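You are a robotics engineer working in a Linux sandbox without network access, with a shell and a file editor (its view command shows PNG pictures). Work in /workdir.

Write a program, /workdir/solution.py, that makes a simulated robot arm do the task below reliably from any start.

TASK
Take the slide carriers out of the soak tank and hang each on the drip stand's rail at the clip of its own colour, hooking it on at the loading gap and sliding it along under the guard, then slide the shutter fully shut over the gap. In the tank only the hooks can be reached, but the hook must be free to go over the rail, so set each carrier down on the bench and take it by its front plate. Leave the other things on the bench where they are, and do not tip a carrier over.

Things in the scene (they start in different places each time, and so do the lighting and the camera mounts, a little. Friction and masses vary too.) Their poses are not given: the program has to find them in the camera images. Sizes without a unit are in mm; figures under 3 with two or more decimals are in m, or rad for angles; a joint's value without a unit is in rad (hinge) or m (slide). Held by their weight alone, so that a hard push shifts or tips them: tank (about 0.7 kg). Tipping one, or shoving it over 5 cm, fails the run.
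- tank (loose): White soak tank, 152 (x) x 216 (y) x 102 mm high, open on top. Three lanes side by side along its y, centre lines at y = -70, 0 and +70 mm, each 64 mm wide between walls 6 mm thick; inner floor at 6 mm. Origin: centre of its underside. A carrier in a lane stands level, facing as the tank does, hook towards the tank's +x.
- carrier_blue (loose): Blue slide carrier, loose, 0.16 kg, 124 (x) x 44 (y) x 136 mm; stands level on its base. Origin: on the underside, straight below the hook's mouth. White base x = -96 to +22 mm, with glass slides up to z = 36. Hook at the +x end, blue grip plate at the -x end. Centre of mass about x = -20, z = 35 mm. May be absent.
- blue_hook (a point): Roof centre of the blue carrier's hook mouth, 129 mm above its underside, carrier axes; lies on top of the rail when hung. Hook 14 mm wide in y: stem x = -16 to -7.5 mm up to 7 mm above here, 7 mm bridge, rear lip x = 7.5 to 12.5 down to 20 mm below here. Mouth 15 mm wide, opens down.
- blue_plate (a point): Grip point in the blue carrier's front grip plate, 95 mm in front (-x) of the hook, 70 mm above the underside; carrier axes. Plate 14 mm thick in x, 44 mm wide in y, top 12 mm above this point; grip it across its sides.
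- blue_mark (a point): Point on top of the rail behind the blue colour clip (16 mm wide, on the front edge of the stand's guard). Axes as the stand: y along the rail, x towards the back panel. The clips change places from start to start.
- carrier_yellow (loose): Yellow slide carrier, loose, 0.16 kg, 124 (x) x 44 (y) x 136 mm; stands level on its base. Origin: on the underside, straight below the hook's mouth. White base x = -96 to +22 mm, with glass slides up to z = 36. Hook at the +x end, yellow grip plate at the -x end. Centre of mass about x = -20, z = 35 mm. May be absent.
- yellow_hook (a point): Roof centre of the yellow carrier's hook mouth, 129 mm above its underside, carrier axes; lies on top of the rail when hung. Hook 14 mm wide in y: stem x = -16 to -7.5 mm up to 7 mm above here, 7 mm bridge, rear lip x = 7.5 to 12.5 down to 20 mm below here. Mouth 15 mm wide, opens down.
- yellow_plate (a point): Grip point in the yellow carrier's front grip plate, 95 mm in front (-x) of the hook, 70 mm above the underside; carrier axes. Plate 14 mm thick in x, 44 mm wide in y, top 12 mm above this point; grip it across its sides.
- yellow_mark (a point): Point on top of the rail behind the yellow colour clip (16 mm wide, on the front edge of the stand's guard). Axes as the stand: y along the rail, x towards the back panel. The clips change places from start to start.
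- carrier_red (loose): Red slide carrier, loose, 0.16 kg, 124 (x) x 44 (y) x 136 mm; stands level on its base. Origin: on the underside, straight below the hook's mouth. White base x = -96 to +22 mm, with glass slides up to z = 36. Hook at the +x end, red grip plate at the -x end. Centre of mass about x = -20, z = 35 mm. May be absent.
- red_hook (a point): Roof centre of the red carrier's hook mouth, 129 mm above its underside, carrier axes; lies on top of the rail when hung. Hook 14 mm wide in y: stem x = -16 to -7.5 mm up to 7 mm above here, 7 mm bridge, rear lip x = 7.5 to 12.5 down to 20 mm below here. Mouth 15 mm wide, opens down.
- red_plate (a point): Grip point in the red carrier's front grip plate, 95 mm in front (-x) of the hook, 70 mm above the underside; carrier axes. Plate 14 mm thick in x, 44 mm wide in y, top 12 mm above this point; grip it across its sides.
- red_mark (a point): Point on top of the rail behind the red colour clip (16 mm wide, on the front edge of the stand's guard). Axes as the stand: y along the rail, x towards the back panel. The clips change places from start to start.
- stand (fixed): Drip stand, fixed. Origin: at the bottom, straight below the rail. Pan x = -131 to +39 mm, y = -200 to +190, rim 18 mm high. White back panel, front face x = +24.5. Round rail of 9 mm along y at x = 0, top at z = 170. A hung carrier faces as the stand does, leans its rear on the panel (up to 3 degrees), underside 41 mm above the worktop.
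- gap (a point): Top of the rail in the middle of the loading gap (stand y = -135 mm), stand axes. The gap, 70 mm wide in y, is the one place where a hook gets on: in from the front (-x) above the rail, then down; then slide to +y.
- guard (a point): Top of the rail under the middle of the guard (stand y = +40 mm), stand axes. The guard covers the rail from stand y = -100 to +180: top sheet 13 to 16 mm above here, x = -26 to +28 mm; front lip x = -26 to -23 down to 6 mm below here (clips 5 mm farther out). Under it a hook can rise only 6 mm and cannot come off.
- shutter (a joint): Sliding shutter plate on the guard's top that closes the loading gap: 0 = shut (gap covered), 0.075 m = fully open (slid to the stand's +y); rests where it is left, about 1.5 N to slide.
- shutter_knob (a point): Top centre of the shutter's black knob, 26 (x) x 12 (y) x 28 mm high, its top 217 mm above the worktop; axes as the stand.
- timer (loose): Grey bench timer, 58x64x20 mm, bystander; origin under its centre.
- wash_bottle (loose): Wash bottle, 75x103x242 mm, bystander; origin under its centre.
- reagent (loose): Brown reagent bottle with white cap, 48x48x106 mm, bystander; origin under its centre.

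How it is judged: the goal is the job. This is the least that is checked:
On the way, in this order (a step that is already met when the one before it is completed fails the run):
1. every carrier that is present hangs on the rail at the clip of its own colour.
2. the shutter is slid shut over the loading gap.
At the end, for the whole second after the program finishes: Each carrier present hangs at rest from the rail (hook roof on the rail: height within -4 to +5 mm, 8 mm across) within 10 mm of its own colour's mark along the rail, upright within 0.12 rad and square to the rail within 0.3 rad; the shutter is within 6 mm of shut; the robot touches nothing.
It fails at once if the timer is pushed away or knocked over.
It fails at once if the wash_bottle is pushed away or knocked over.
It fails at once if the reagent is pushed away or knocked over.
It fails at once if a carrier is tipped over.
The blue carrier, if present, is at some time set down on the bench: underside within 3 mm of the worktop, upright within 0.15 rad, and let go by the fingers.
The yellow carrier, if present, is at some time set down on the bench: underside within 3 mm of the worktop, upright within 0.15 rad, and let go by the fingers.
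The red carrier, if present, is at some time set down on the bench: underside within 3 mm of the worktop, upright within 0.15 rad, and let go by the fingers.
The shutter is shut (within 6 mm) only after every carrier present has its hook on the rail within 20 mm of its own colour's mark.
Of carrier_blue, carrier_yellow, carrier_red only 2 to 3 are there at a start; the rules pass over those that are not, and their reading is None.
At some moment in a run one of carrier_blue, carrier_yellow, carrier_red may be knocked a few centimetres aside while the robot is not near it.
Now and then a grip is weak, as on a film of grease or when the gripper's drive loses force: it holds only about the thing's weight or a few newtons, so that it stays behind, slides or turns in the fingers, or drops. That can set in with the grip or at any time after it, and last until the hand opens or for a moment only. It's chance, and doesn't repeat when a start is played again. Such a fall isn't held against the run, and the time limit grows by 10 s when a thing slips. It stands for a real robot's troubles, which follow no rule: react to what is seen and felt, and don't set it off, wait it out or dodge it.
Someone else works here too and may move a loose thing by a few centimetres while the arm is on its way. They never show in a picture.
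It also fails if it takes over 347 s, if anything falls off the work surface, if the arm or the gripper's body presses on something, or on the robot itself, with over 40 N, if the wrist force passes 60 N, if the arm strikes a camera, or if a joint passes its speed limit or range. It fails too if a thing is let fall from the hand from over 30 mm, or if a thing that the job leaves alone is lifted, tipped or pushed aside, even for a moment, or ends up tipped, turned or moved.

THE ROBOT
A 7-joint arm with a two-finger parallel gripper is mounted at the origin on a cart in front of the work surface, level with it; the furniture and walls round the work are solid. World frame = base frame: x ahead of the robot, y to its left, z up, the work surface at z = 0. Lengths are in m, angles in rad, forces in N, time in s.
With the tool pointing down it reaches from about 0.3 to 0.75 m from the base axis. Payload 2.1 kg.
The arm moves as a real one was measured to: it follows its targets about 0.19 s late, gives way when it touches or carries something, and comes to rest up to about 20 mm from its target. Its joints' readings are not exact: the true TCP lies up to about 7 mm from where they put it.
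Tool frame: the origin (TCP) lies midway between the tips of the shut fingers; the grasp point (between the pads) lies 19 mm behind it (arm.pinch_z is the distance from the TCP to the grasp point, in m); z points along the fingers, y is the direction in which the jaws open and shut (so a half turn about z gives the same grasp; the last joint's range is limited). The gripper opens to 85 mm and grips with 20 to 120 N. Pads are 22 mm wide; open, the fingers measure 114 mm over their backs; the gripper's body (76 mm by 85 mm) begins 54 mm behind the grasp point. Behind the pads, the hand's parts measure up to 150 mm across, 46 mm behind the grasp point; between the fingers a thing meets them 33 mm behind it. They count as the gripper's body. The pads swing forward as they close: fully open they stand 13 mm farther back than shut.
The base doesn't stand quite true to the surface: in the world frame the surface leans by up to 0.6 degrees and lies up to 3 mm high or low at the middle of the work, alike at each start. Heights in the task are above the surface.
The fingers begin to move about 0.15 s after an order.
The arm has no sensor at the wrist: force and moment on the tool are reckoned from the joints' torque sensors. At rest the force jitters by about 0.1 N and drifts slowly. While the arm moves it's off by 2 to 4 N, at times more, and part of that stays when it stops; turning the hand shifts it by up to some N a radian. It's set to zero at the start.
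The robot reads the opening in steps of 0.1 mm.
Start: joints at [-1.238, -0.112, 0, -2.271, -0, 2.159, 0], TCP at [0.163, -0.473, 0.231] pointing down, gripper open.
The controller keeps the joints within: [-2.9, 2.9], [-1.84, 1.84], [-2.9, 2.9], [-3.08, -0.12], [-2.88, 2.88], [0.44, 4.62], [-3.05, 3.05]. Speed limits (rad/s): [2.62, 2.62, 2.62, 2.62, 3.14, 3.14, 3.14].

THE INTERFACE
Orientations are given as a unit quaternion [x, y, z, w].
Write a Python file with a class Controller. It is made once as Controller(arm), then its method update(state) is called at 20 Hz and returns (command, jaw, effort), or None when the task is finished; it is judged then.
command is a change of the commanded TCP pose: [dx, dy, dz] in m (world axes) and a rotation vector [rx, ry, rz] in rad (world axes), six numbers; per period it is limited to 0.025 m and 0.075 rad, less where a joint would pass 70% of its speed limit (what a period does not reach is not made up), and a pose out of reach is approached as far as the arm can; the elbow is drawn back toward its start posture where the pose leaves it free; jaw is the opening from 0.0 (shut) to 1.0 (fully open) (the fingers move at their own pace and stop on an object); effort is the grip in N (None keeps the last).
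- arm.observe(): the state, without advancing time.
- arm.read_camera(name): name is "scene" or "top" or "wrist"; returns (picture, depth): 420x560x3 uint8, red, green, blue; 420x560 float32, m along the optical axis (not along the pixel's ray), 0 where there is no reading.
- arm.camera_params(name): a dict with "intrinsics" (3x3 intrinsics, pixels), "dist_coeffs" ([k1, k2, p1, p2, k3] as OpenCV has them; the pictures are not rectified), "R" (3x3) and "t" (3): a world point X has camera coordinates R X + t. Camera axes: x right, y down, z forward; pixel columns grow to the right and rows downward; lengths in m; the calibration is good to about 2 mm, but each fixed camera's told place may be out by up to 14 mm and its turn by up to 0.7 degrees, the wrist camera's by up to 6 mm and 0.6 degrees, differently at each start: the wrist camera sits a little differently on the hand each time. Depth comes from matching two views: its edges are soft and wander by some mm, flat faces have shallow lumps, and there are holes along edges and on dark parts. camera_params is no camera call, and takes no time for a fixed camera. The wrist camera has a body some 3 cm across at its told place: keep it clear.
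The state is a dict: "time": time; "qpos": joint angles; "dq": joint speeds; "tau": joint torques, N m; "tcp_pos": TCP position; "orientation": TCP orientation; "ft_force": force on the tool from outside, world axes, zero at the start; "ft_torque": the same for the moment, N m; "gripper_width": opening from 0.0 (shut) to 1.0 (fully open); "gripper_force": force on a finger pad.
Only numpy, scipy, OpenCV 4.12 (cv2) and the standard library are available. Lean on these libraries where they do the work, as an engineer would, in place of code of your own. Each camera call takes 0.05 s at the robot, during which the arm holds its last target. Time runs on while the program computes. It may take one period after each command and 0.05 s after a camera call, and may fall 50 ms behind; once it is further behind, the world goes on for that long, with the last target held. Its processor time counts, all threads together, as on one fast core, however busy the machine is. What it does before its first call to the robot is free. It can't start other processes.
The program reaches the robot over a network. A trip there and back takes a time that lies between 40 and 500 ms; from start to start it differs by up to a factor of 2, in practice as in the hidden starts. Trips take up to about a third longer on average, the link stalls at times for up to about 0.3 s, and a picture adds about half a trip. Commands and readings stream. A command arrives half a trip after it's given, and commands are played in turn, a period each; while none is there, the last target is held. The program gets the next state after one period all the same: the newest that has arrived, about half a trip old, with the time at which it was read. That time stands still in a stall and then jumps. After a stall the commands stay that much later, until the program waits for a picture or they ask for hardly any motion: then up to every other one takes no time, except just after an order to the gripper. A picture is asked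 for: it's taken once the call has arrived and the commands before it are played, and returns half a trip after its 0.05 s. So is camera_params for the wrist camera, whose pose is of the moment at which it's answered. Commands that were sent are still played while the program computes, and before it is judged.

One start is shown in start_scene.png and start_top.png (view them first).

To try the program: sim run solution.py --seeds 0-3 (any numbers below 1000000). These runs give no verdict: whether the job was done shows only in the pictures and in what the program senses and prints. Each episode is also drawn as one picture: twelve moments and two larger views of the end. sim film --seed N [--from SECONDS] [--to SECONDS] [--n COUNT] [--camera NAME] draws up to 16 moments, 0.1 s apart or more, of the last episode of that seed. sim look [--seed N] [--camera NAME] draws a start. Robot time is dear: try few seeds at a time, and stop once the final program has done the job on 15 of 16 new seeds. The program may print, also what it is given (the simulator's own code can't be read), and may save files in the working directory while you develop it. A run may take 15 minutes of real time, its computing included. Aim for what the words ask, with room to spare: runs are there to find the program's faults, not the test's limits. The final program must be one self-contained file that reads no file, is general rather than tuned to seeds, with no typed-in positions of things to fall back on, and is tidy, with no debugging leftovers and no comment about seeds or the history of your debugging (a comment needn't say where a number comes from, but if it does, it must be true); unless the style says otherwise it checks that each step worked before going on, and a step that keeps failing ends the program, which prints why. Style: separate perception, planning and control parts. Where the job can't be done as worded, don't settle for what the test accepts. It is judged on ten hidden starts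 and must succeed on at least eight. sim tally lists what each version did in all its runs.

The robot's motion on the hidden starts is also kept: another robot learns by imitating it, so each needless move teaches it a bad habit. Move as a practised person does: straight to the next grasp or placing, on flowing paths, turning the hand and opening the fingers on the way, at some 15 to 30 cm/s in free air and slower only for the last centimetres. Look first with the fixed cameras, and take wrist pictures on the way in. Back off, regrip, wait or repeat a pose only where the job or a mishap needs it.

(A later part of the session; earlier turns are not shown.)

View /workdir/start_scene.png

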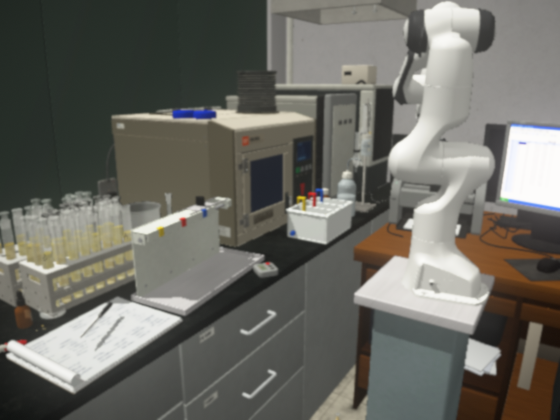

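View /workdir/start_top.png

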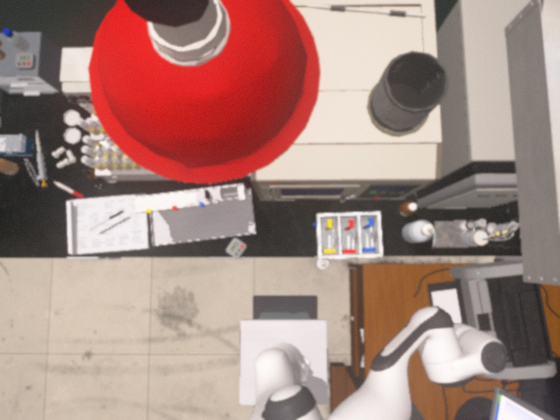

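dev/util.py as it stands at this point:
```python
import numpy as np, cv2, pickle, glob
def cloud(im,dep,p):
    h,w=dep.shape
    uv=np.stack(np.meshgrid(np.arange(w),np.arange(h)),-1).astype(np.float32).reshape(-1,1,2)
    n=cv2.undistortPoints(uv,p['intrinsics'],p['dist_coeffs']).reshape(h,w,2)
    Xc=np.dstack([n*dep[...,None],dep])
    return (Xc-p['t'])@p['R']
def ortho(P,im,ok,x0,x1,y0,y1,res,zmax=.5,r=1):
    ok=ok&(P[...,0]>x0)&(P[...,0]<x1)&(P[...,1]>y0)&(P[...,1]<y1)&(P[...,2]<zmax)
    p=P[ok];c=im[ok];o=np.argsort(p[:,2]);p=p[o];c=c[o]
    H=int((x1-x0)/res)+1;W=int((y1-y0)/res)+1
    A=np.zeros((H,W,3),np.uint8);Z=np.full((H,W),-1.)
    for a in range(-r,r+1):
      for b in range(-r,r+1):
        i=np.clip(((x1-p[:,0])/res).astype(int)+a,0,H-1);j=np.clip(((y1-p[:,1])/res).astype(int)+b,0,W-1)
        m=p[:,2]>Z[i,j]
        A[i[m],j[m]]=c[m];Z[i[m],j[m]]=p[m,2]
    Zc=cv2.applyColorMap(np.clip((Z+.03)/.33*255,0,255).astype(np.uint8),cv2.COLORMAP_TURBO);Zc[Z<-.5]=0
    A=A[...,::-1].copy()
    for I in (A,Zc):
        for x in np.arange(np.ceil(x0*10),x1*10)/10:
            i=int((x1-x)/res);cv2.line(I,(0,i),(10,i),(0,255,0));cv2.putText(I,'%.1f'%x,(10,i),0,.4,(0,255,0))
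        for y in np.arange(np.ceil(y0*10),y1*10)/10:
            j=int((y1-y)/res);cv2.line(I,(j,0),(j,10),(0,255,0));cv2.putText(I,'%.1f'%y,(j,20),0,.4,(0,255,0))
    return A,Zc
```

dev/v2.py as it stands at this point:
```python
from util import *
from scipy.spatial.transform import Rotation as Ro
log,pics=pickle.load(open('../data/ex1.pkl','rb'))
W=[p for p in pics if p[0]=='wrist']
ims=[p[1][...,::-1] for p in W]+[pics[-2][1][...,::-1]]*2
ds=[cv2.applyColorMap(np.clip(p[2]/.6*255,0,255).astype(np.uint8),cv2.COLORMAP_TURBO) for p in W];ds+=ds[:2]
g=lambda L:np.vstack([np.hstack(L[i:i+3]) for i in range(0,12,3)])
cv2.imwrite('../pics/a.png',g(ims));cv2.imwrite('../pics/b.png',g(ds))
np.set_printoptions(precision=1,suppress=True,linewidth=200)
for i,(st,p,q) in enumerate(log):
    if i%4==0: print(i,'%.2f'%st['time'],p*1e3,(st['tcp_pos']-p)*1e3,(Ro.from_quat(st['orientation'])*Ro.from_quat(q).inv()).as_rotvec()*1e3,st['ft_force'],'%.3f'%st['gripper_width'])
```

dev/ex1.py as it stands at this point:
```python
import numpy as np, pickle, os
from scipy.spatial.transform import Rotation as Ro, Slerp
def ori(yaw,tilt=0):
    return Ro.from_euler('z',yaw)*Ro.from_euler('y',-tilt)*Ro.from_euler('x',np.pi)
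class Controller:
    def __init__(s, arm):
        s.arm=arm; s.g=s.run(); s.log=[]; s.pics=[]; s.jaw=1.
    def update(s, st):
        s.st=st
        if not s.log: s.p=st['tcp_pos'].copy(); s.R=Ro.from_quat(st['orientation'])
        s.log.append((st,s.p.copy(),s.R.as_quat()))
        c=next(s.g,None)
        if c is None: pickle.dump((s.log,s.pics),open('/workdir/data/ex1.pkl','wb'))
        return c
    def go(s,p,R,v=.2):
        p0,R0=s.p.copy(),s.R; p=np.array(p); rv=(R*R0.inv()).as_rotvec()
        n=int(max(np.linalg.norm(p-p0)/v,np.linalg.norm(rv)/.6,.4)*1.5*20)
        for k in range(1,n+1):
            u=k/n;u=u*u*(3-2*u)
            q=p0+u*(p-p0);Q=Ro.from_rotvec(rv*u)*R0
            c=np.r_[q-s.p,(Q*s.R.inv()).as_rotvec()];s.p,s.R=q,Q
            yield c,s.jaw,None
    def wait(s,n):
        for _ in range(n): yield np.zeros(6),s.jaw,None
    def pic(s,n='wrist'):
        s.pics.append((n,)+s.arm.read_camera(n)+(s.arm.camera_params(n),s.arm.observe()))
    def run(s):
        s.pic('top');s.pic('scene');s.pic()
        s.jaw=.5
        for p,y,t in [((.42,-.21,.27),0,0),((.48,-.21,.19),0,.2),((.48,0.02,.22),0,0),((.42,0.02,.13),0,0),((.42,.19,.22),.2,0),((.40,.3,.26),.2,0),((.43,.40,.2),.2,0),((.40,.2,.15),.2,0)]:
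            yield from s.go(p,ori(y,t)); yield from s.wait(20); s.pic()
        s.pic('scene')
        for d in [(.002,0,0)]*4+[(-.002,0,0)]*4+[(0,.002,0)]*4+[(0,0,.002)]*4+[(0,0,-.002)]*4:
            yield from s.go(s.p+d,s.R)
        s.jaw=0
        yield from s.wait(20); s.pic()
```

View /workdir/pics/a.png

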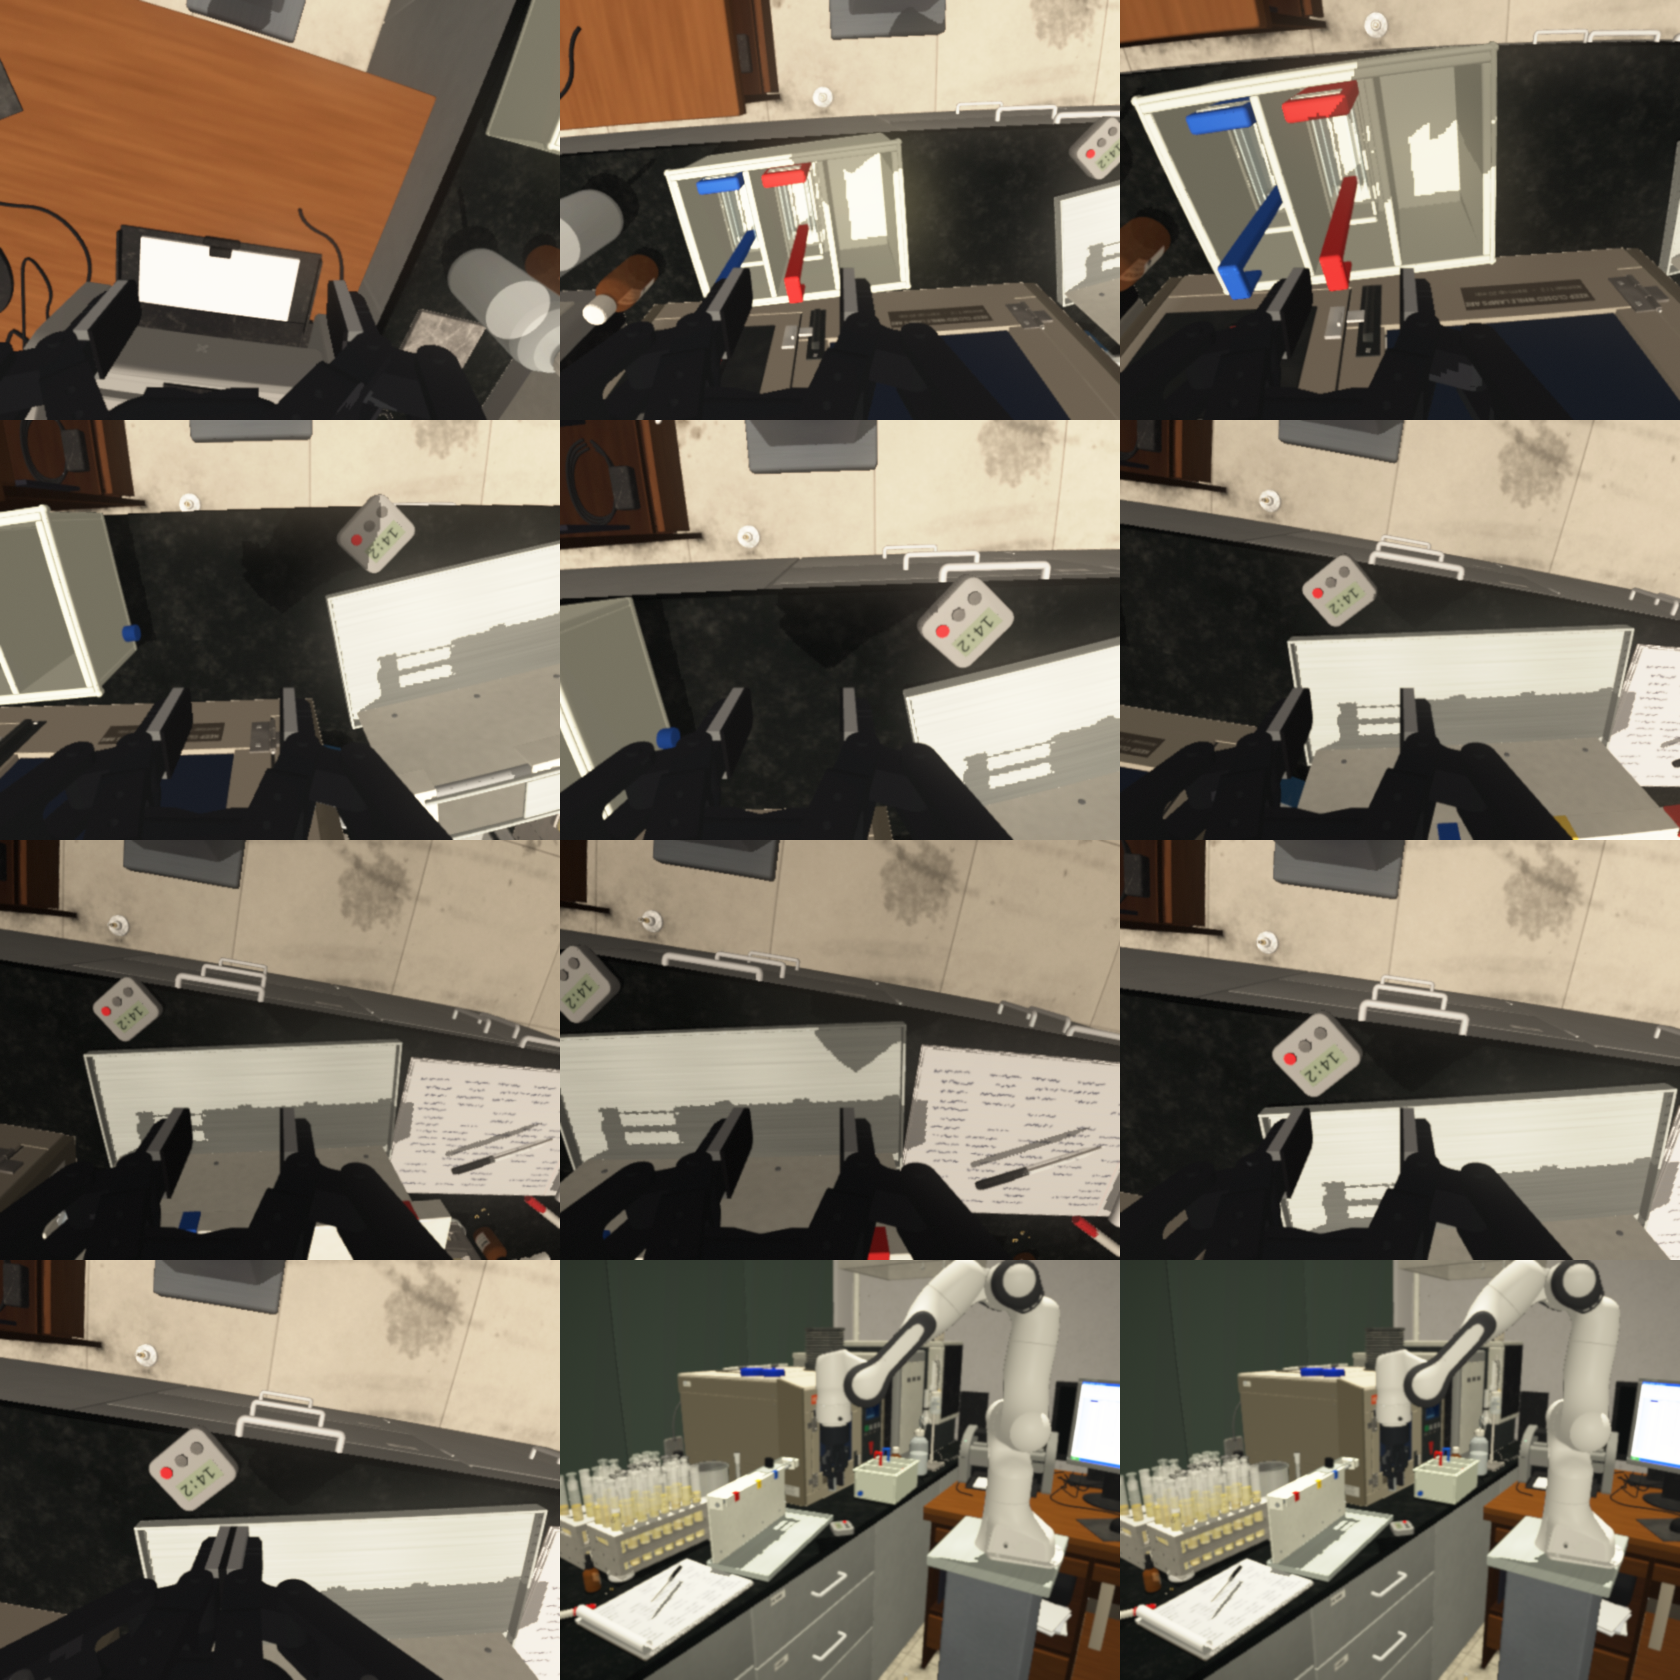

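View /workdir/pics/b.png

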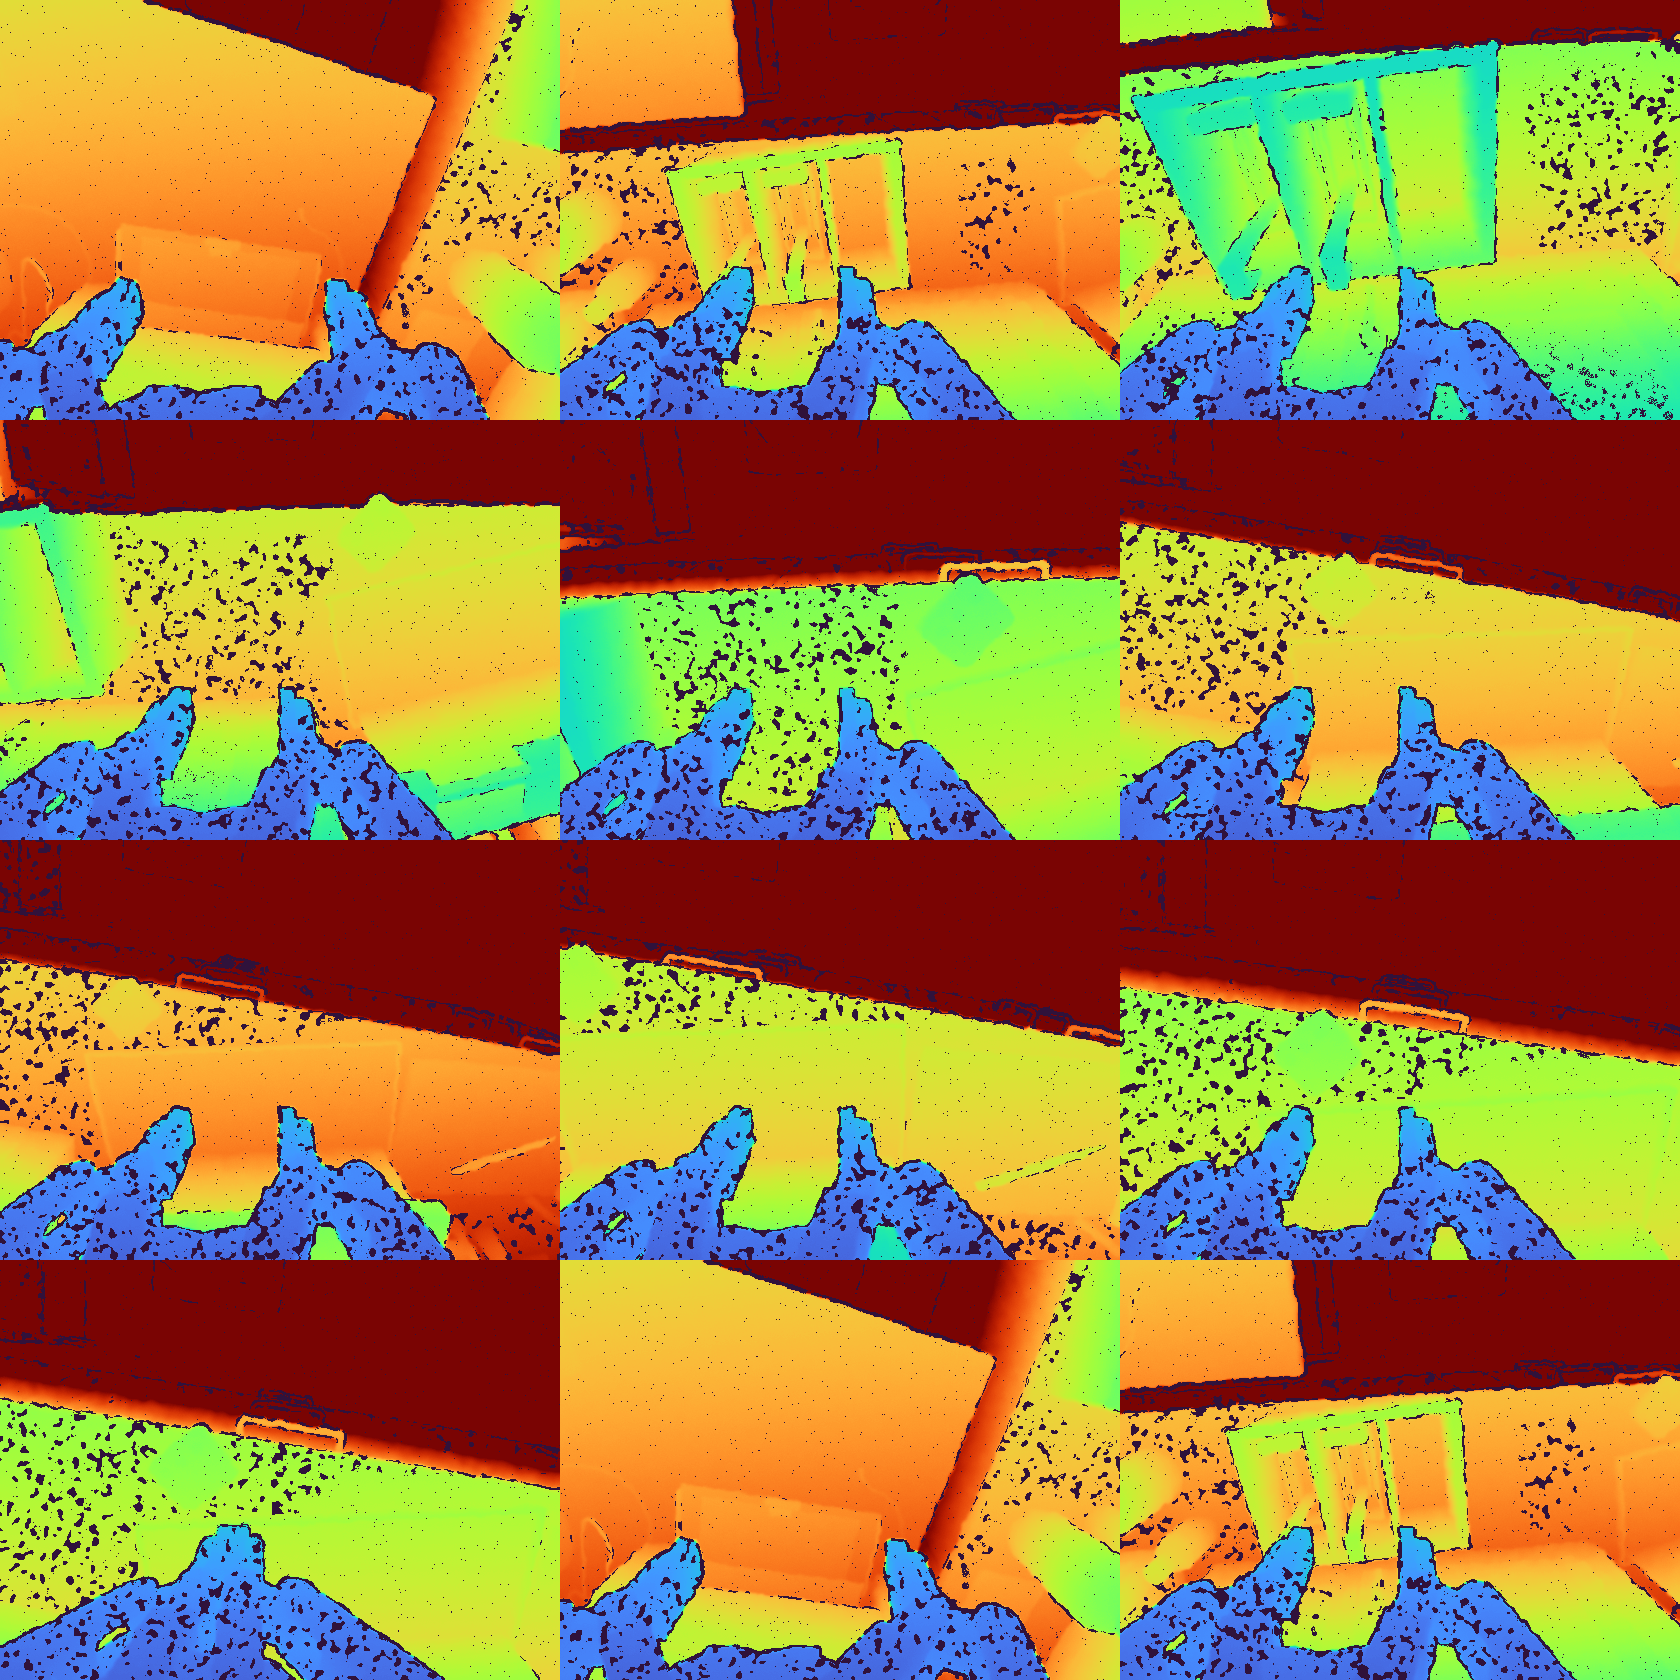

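```bash
cd /workdir/dev; cat > v3.py <<'E'
from util import *
from scipy.spatial.transform import Rotation as Ro
import matplotlib
E
python3 v3.py 2>&1 | tail -1
cat >> util.py <<'E'
from scipy.spatial.transform import Rotation as Ro
DH=[(0,.333,0),(0,0,-np.pi/2),(0,.316,np.pi/2),(.0825,0,np.pi/2),(-.0825,.384,-np.pi/2),(0,0,np.pi/2),(.088,0,np.pi/2)]
def fk(q):
    T=np.eye(4);Ts=[]
    for (a,d,al),t in zip(DH,q):
        c,s,ca,sa=np.cos(t),np.sin(t),np.cos(al),np.sin(al)
        T=T@np.array([[c,-s,0,a],[s*ca,c*ca,-sa,-d*sa],[s*sa,c*sa,ca,d*ca],[0,0,0,1]]);Ts.append(T)
    return Ts
def jac(q,p):
    return np.array([np.r_[np.cross(T[:3,2],p-T[:3,3]),T[:3,2]] for T in fk(q)]).T
def plot(series,fn,w=1500,h=220):
    out=[]
    cols=[(0,0,255),(0,160,0),(255,0,0),(0,160,200),(200,0,200),(0,0,0),(200,200,0)]
    for name,x,Y in series:
        Y=np.array(Y,float).reshape(len(x),-1);x=np.array(x);I=np.full((h,w,3),255,np.uint8)
        lo,hi=np.nanmin(Y),np.nanmax(Y)+1e-9
        fx=lambda v:50+(v-x.min())/(np.ptp(x)+1e-9)*(w-60);fy=lambda v:h-15-(v-lo)/(hi-lo)*(h-25)
        def ticks(a,b,n):
            s=10**np.floor(np.log10((b-a)/n));s*=min(k for k in(1,2,5,10) if k*s>=(b-a)/n);return np.arange(np.ceil(a/s),b/s)*s
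        for v in ticks(lo,hi,8): cv2.line(I,(50,int(fy(v))),(w,int(fy(v))),(220,)*3);cv2.putText(I,'%.4g'%v,(0,int(fy(v))+4),0,.4,0)
        for v in ticks(x.min(),x.max(),30): cv2.line(I,(int(fx(v)),0),(int(fx(v)),h),(220,)*3);cv2.putText(I,'%.4g'%v,(int(fx(v)),h-2),0,.4,0)
        for k in range(Y.shape[1]):
            m=np.isfinite(Y[:,k])
            cv2.polylines(I,[np.c_[fx(x[m]),fy(Y[m,k])].astype(np.int32)],False,cols[k%7],1,cv2.LINE_AA)
        cv2.putText(I,name,(60,14),0,.5,0);out.append(I)
    cv2.imwrite(fn,np.vstack(out))
E
cat > v3.py <<'E'
from util import *
np.set_printoptions(precision=4,suppress=True,linewidth=200)
log,pics=pickle.load(open('../data/ex1.pkl','rb'))
st=log[100][0];T=fk(st['qpos'])[-1]
print(T[:3,:3].T@(st['tcp_pos']-T[:3,3]), T[:3,:3].T@Ro.from_quat(st['orientation']).as_matrix())
T=fk([-1.238, -0.112, 0, -2.271, -0, 2.159, 0])[-1];print(T@np.r_[0,0,.2688,1])
E=[];V=[];t=[];Q=[]
for st,p,q in log:
    J=jac(st['qpos'],st['tcp_pos'])
    e=np.r_[p-st['tcp_pos'],(Ro.from_quat(q)*Ro.from_quat(st['orientation']).inv()).as_rotvec()]
    E.append(np.linalg.pinv(J)@e);V.append(st['dq']);t.append(st['time']);Q.append(st['qpos'])
E=np.array(E);V=np.array(V)
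S=[]
for j in range(7):
    A=np.c_[V[:,j],np.tanh(V[:,j]/.01),np.ones(len(V)),np.gradient(V[:,j],t)]
    c=np.linalg.lstsq(A,E[:,j],rcond=None)[0];print(j,c,np.std(A@c-E[:,j]))
    S.append((str(j),t,np.c_[E[:,j],V[:,j]*.29]))
plot(S,'../pics/a.png');print(np.array(Q)[::40])
# hand frame clouds
W=[p for p in pics if p[0]=='wrist']
rows=[]
for k in (0,4,9):
    _,im,dep,p,st=W[k];P=cloud(im,dep,p);R=Ro.from_quat(st['orientation']).as_matrix()
    print(R.T@(-p['R'].T@p['t']-st['tcp_pos']), Ro.from_matrix(R.T@p['R'].T).as_rotvec())
    rows.append(cv2.resize((np.clip(im[240:400,60:400,::-1]/160.,0,1)**.6*255).astype(np.uint8),None,fx=3,fy=3,interpolation=cv2.INTER_CUBIC))
cv2.imwrite('../pics/b.png',np.vstack(rows))
E
python3 v3.py
```

View /workdir/pics/a.png

View /workdir/pics/b.png

```text
ModuleNotFoundError: No module named 'matplotlib'
[ 0.     -0.      0.2804] [[ 1. -0.  0.]
 [ 0.  1. -0.]
 [-0.  0.  1.]]
[ 0.1633 -0.4725  0.243   1.    ]
0 [ 0.2277 -0.0064 -0.0015  0.0241] 0.007123627938872174
1 [ 0.2564  0.025  -0.0117  0.0471] 0.014059674098134122
2 [ 0.3846 -0.012   0.0062  0.0204] 0.010595267209350882
3 [ 0.259   0.0289 -0.0098  0.038 ] 0.01623698030980112
4 [0.1684 0.0236 0.0083 0.0227] 0.010514356588799198
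5 [0.1944 0.0401 0.002  0.0268] 0.018892951801759296
6 [ 0.2542  0.0289 -0.0032  0.0334] 0.014087004968619572
[[-1.238  -0.105   0.     -2.2699  0.      2.1593 -0.    ]
 [-0.9416 -0.2624  0.1468 -2.3777  0.035   2.1243 -0.2976]
 [-0.6316 -0.2557  0.159  -2.3284  0.0474  2.0966 -0.486 ]
 [-0.5137 -0.0793  0.074  -2.4134  0.1397  2.4908 -0.5346]
 [-0.2078 -0.1667  0.2435 -2.3704  0.0633  2.2296 -0.0212]
 [-0.0811 -0.1622  0.1287 -2.6224  0.0499  2.4448 -0.0065]
 [ 0.21   -0.2232  0.209  -2.4303  0.0448  2.2328  0.1674]
 [ 0.4201 -0.1587  0.2167 -2.2522  0.0448  2.1204  0.3942]
 [ 0.6001  0.1736  0.1542 -2.0084 -0.0203  2.1719  0.5481]
 [ 0.5403 -0.0738 -0.0411 -2.4533 -0.0203  2.3554  0.325 ]
 [ 0.5099 -0.1109 -0.0444 -2.5071 -0.0203  2.3771  0.2917]
 [ 0.4911 -0.1109 -0.0303 -2.5072 -0.0203  2.3808  0.2851]
 [ 0.4864 -0.1109 -0.0196 -2.5083 -0.0203  2.3807  0.2851]
 [ 0.4863 -0.1109 -0.0098 -2.5085 -0.0203  2.3807  0.2851]
 [ 0.4863 -0.1163 -0.0073 -2.5085 -0.0201  2.3807  0.2851]
 [ 0.4863 -0.1222 -0.0073 -2.5085 -0.0201  2.3807  0.2851]
 [ 0.4863 -0.1222 -0.0074 -2.5104 -0.0201  2.3807  0.2851]]
[-0.0827 -0.0174 -0.1441] [-0.2554  0.2549 -1.5563]
[-0.0827 -0.0174 -0.1441] [-0.2554  0.2549 -1.5563]
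[-0.0827 -0.0174 -0.1441] [-0.2554  0.2549 -1.5563]
```

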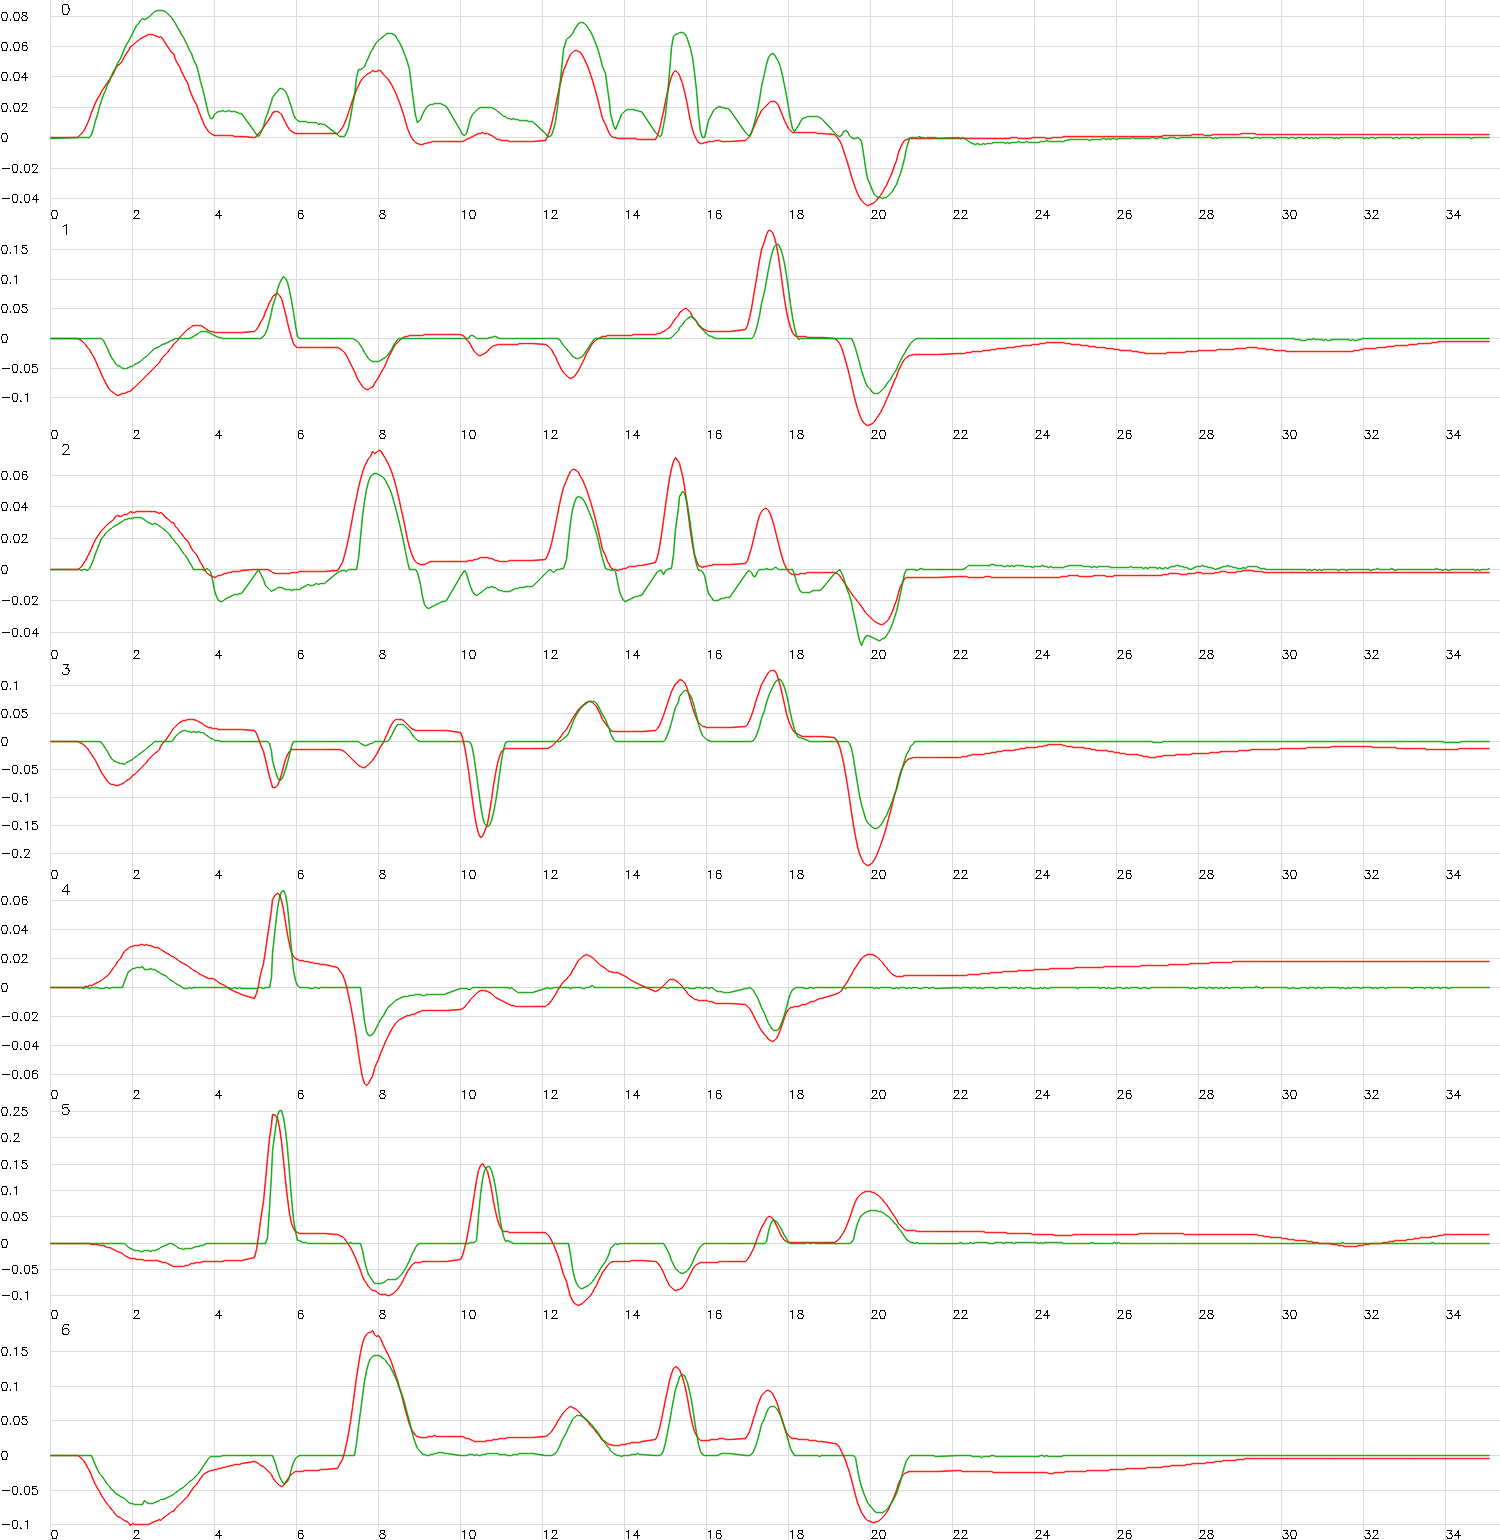

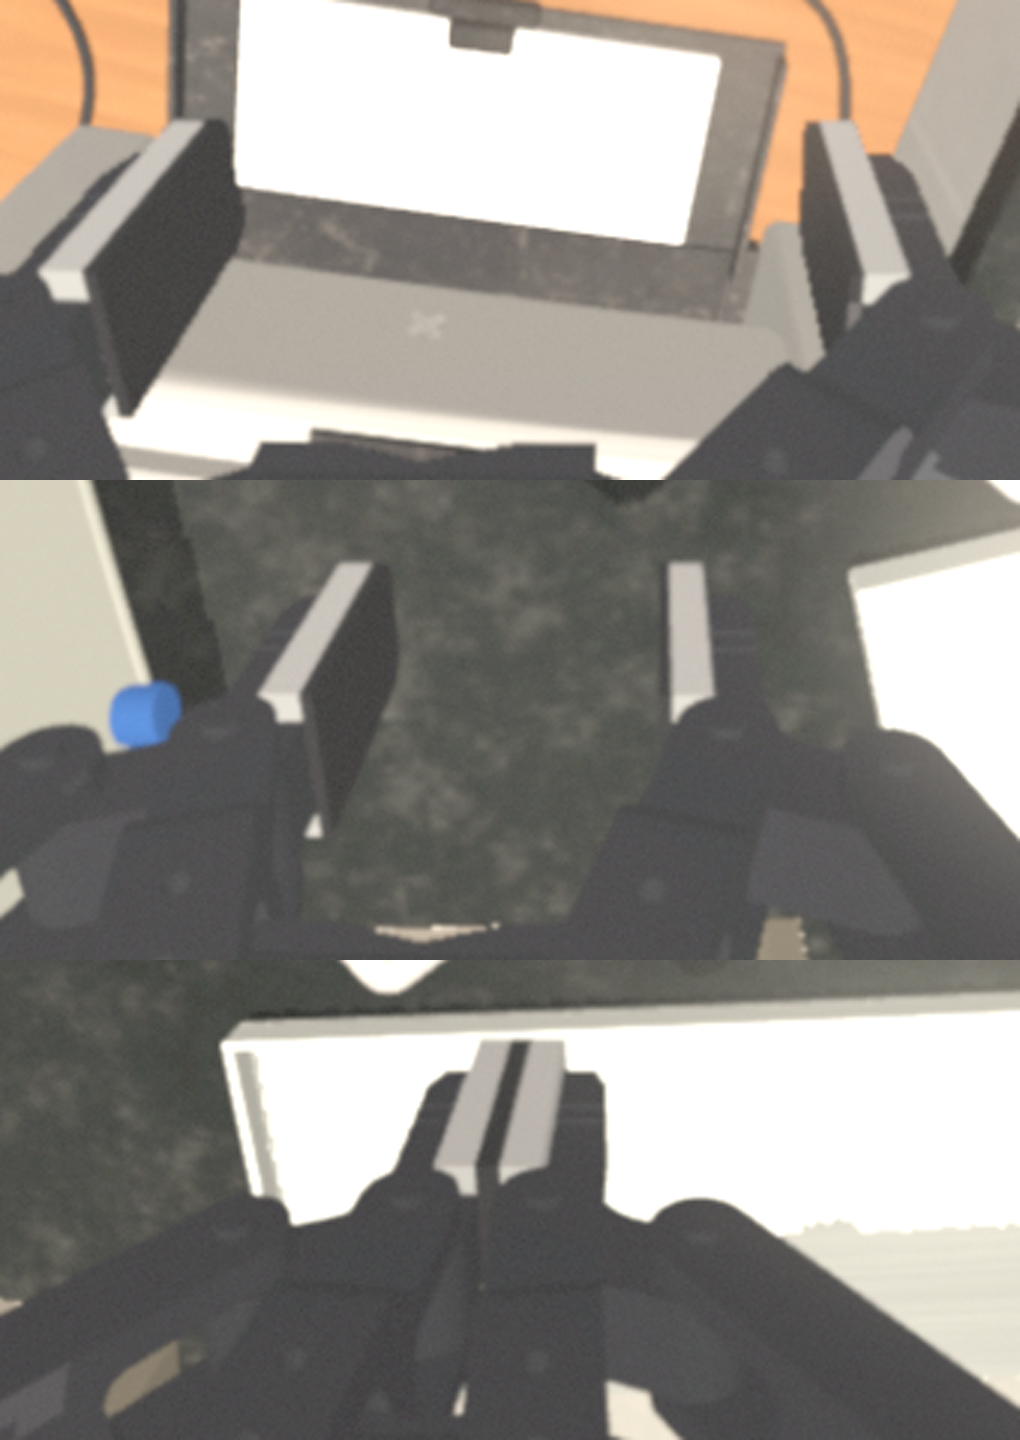

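```bash
cd /workdir; python3 - <<'E'
s=open('dev/ex1.py').read()
a=s.index("        for p,y,t in");b=len(s)
s=s[:a]+'''        s.jaw=.6
        for p,y,t in [((.47,-.21,.19),0,.25),((.42,0.02,.11),0,.1),((.44,.18,.26),.2,.45),((.48,.20,.27),.2,.3),((.45,.33,.26),.2,.45),((.44,.2,.13),.2,.1)]:
            if p[2]<.12: yield from s.go((.42,0.02,.19),ori(y,t))
            if t==.1 and p[2]>.12: yield from s.go((.40,0.25,.25),ori(y,t))
            yield from s.go(p,ori(y,t)); yield from s.wait(12); s.pic()
'''
open('dev/ex2.py','w').write(s.replace('ex1.pkl','ex2.pkl'))
E
sim run dev/ex2.py --seeds 0; cd dev; cat > v2.py <<'E'
from util import *
log,pics=pickle.load(open('../data/ex2.pkl','rb'))
W=[p for p in pics if p[0]=='wrist'][1:]
ims=[cv2.resize(p[1][...,::-1],None,fx=1.5,fy=1.5,interpolation=cv2.INTER_CUBIC) for p in W]
cv2.imwrite('../pics/a.png',np.vstack([np.hstack(ims[i:i+2]) for i in range(0,6,2)]))
E
python3 v2.py
```

View /workdir/pics/a.png

```text
seed 0: ran (18.25 s)
  peaks (forces smoothed over 0.04 s; joint_speed as a share of its limit): {'wrist_N': 1.09, 'joint_speed': 0.23}
seed 0 drawn, picture: /workdir/pics/film_10_0.png
1 run
```

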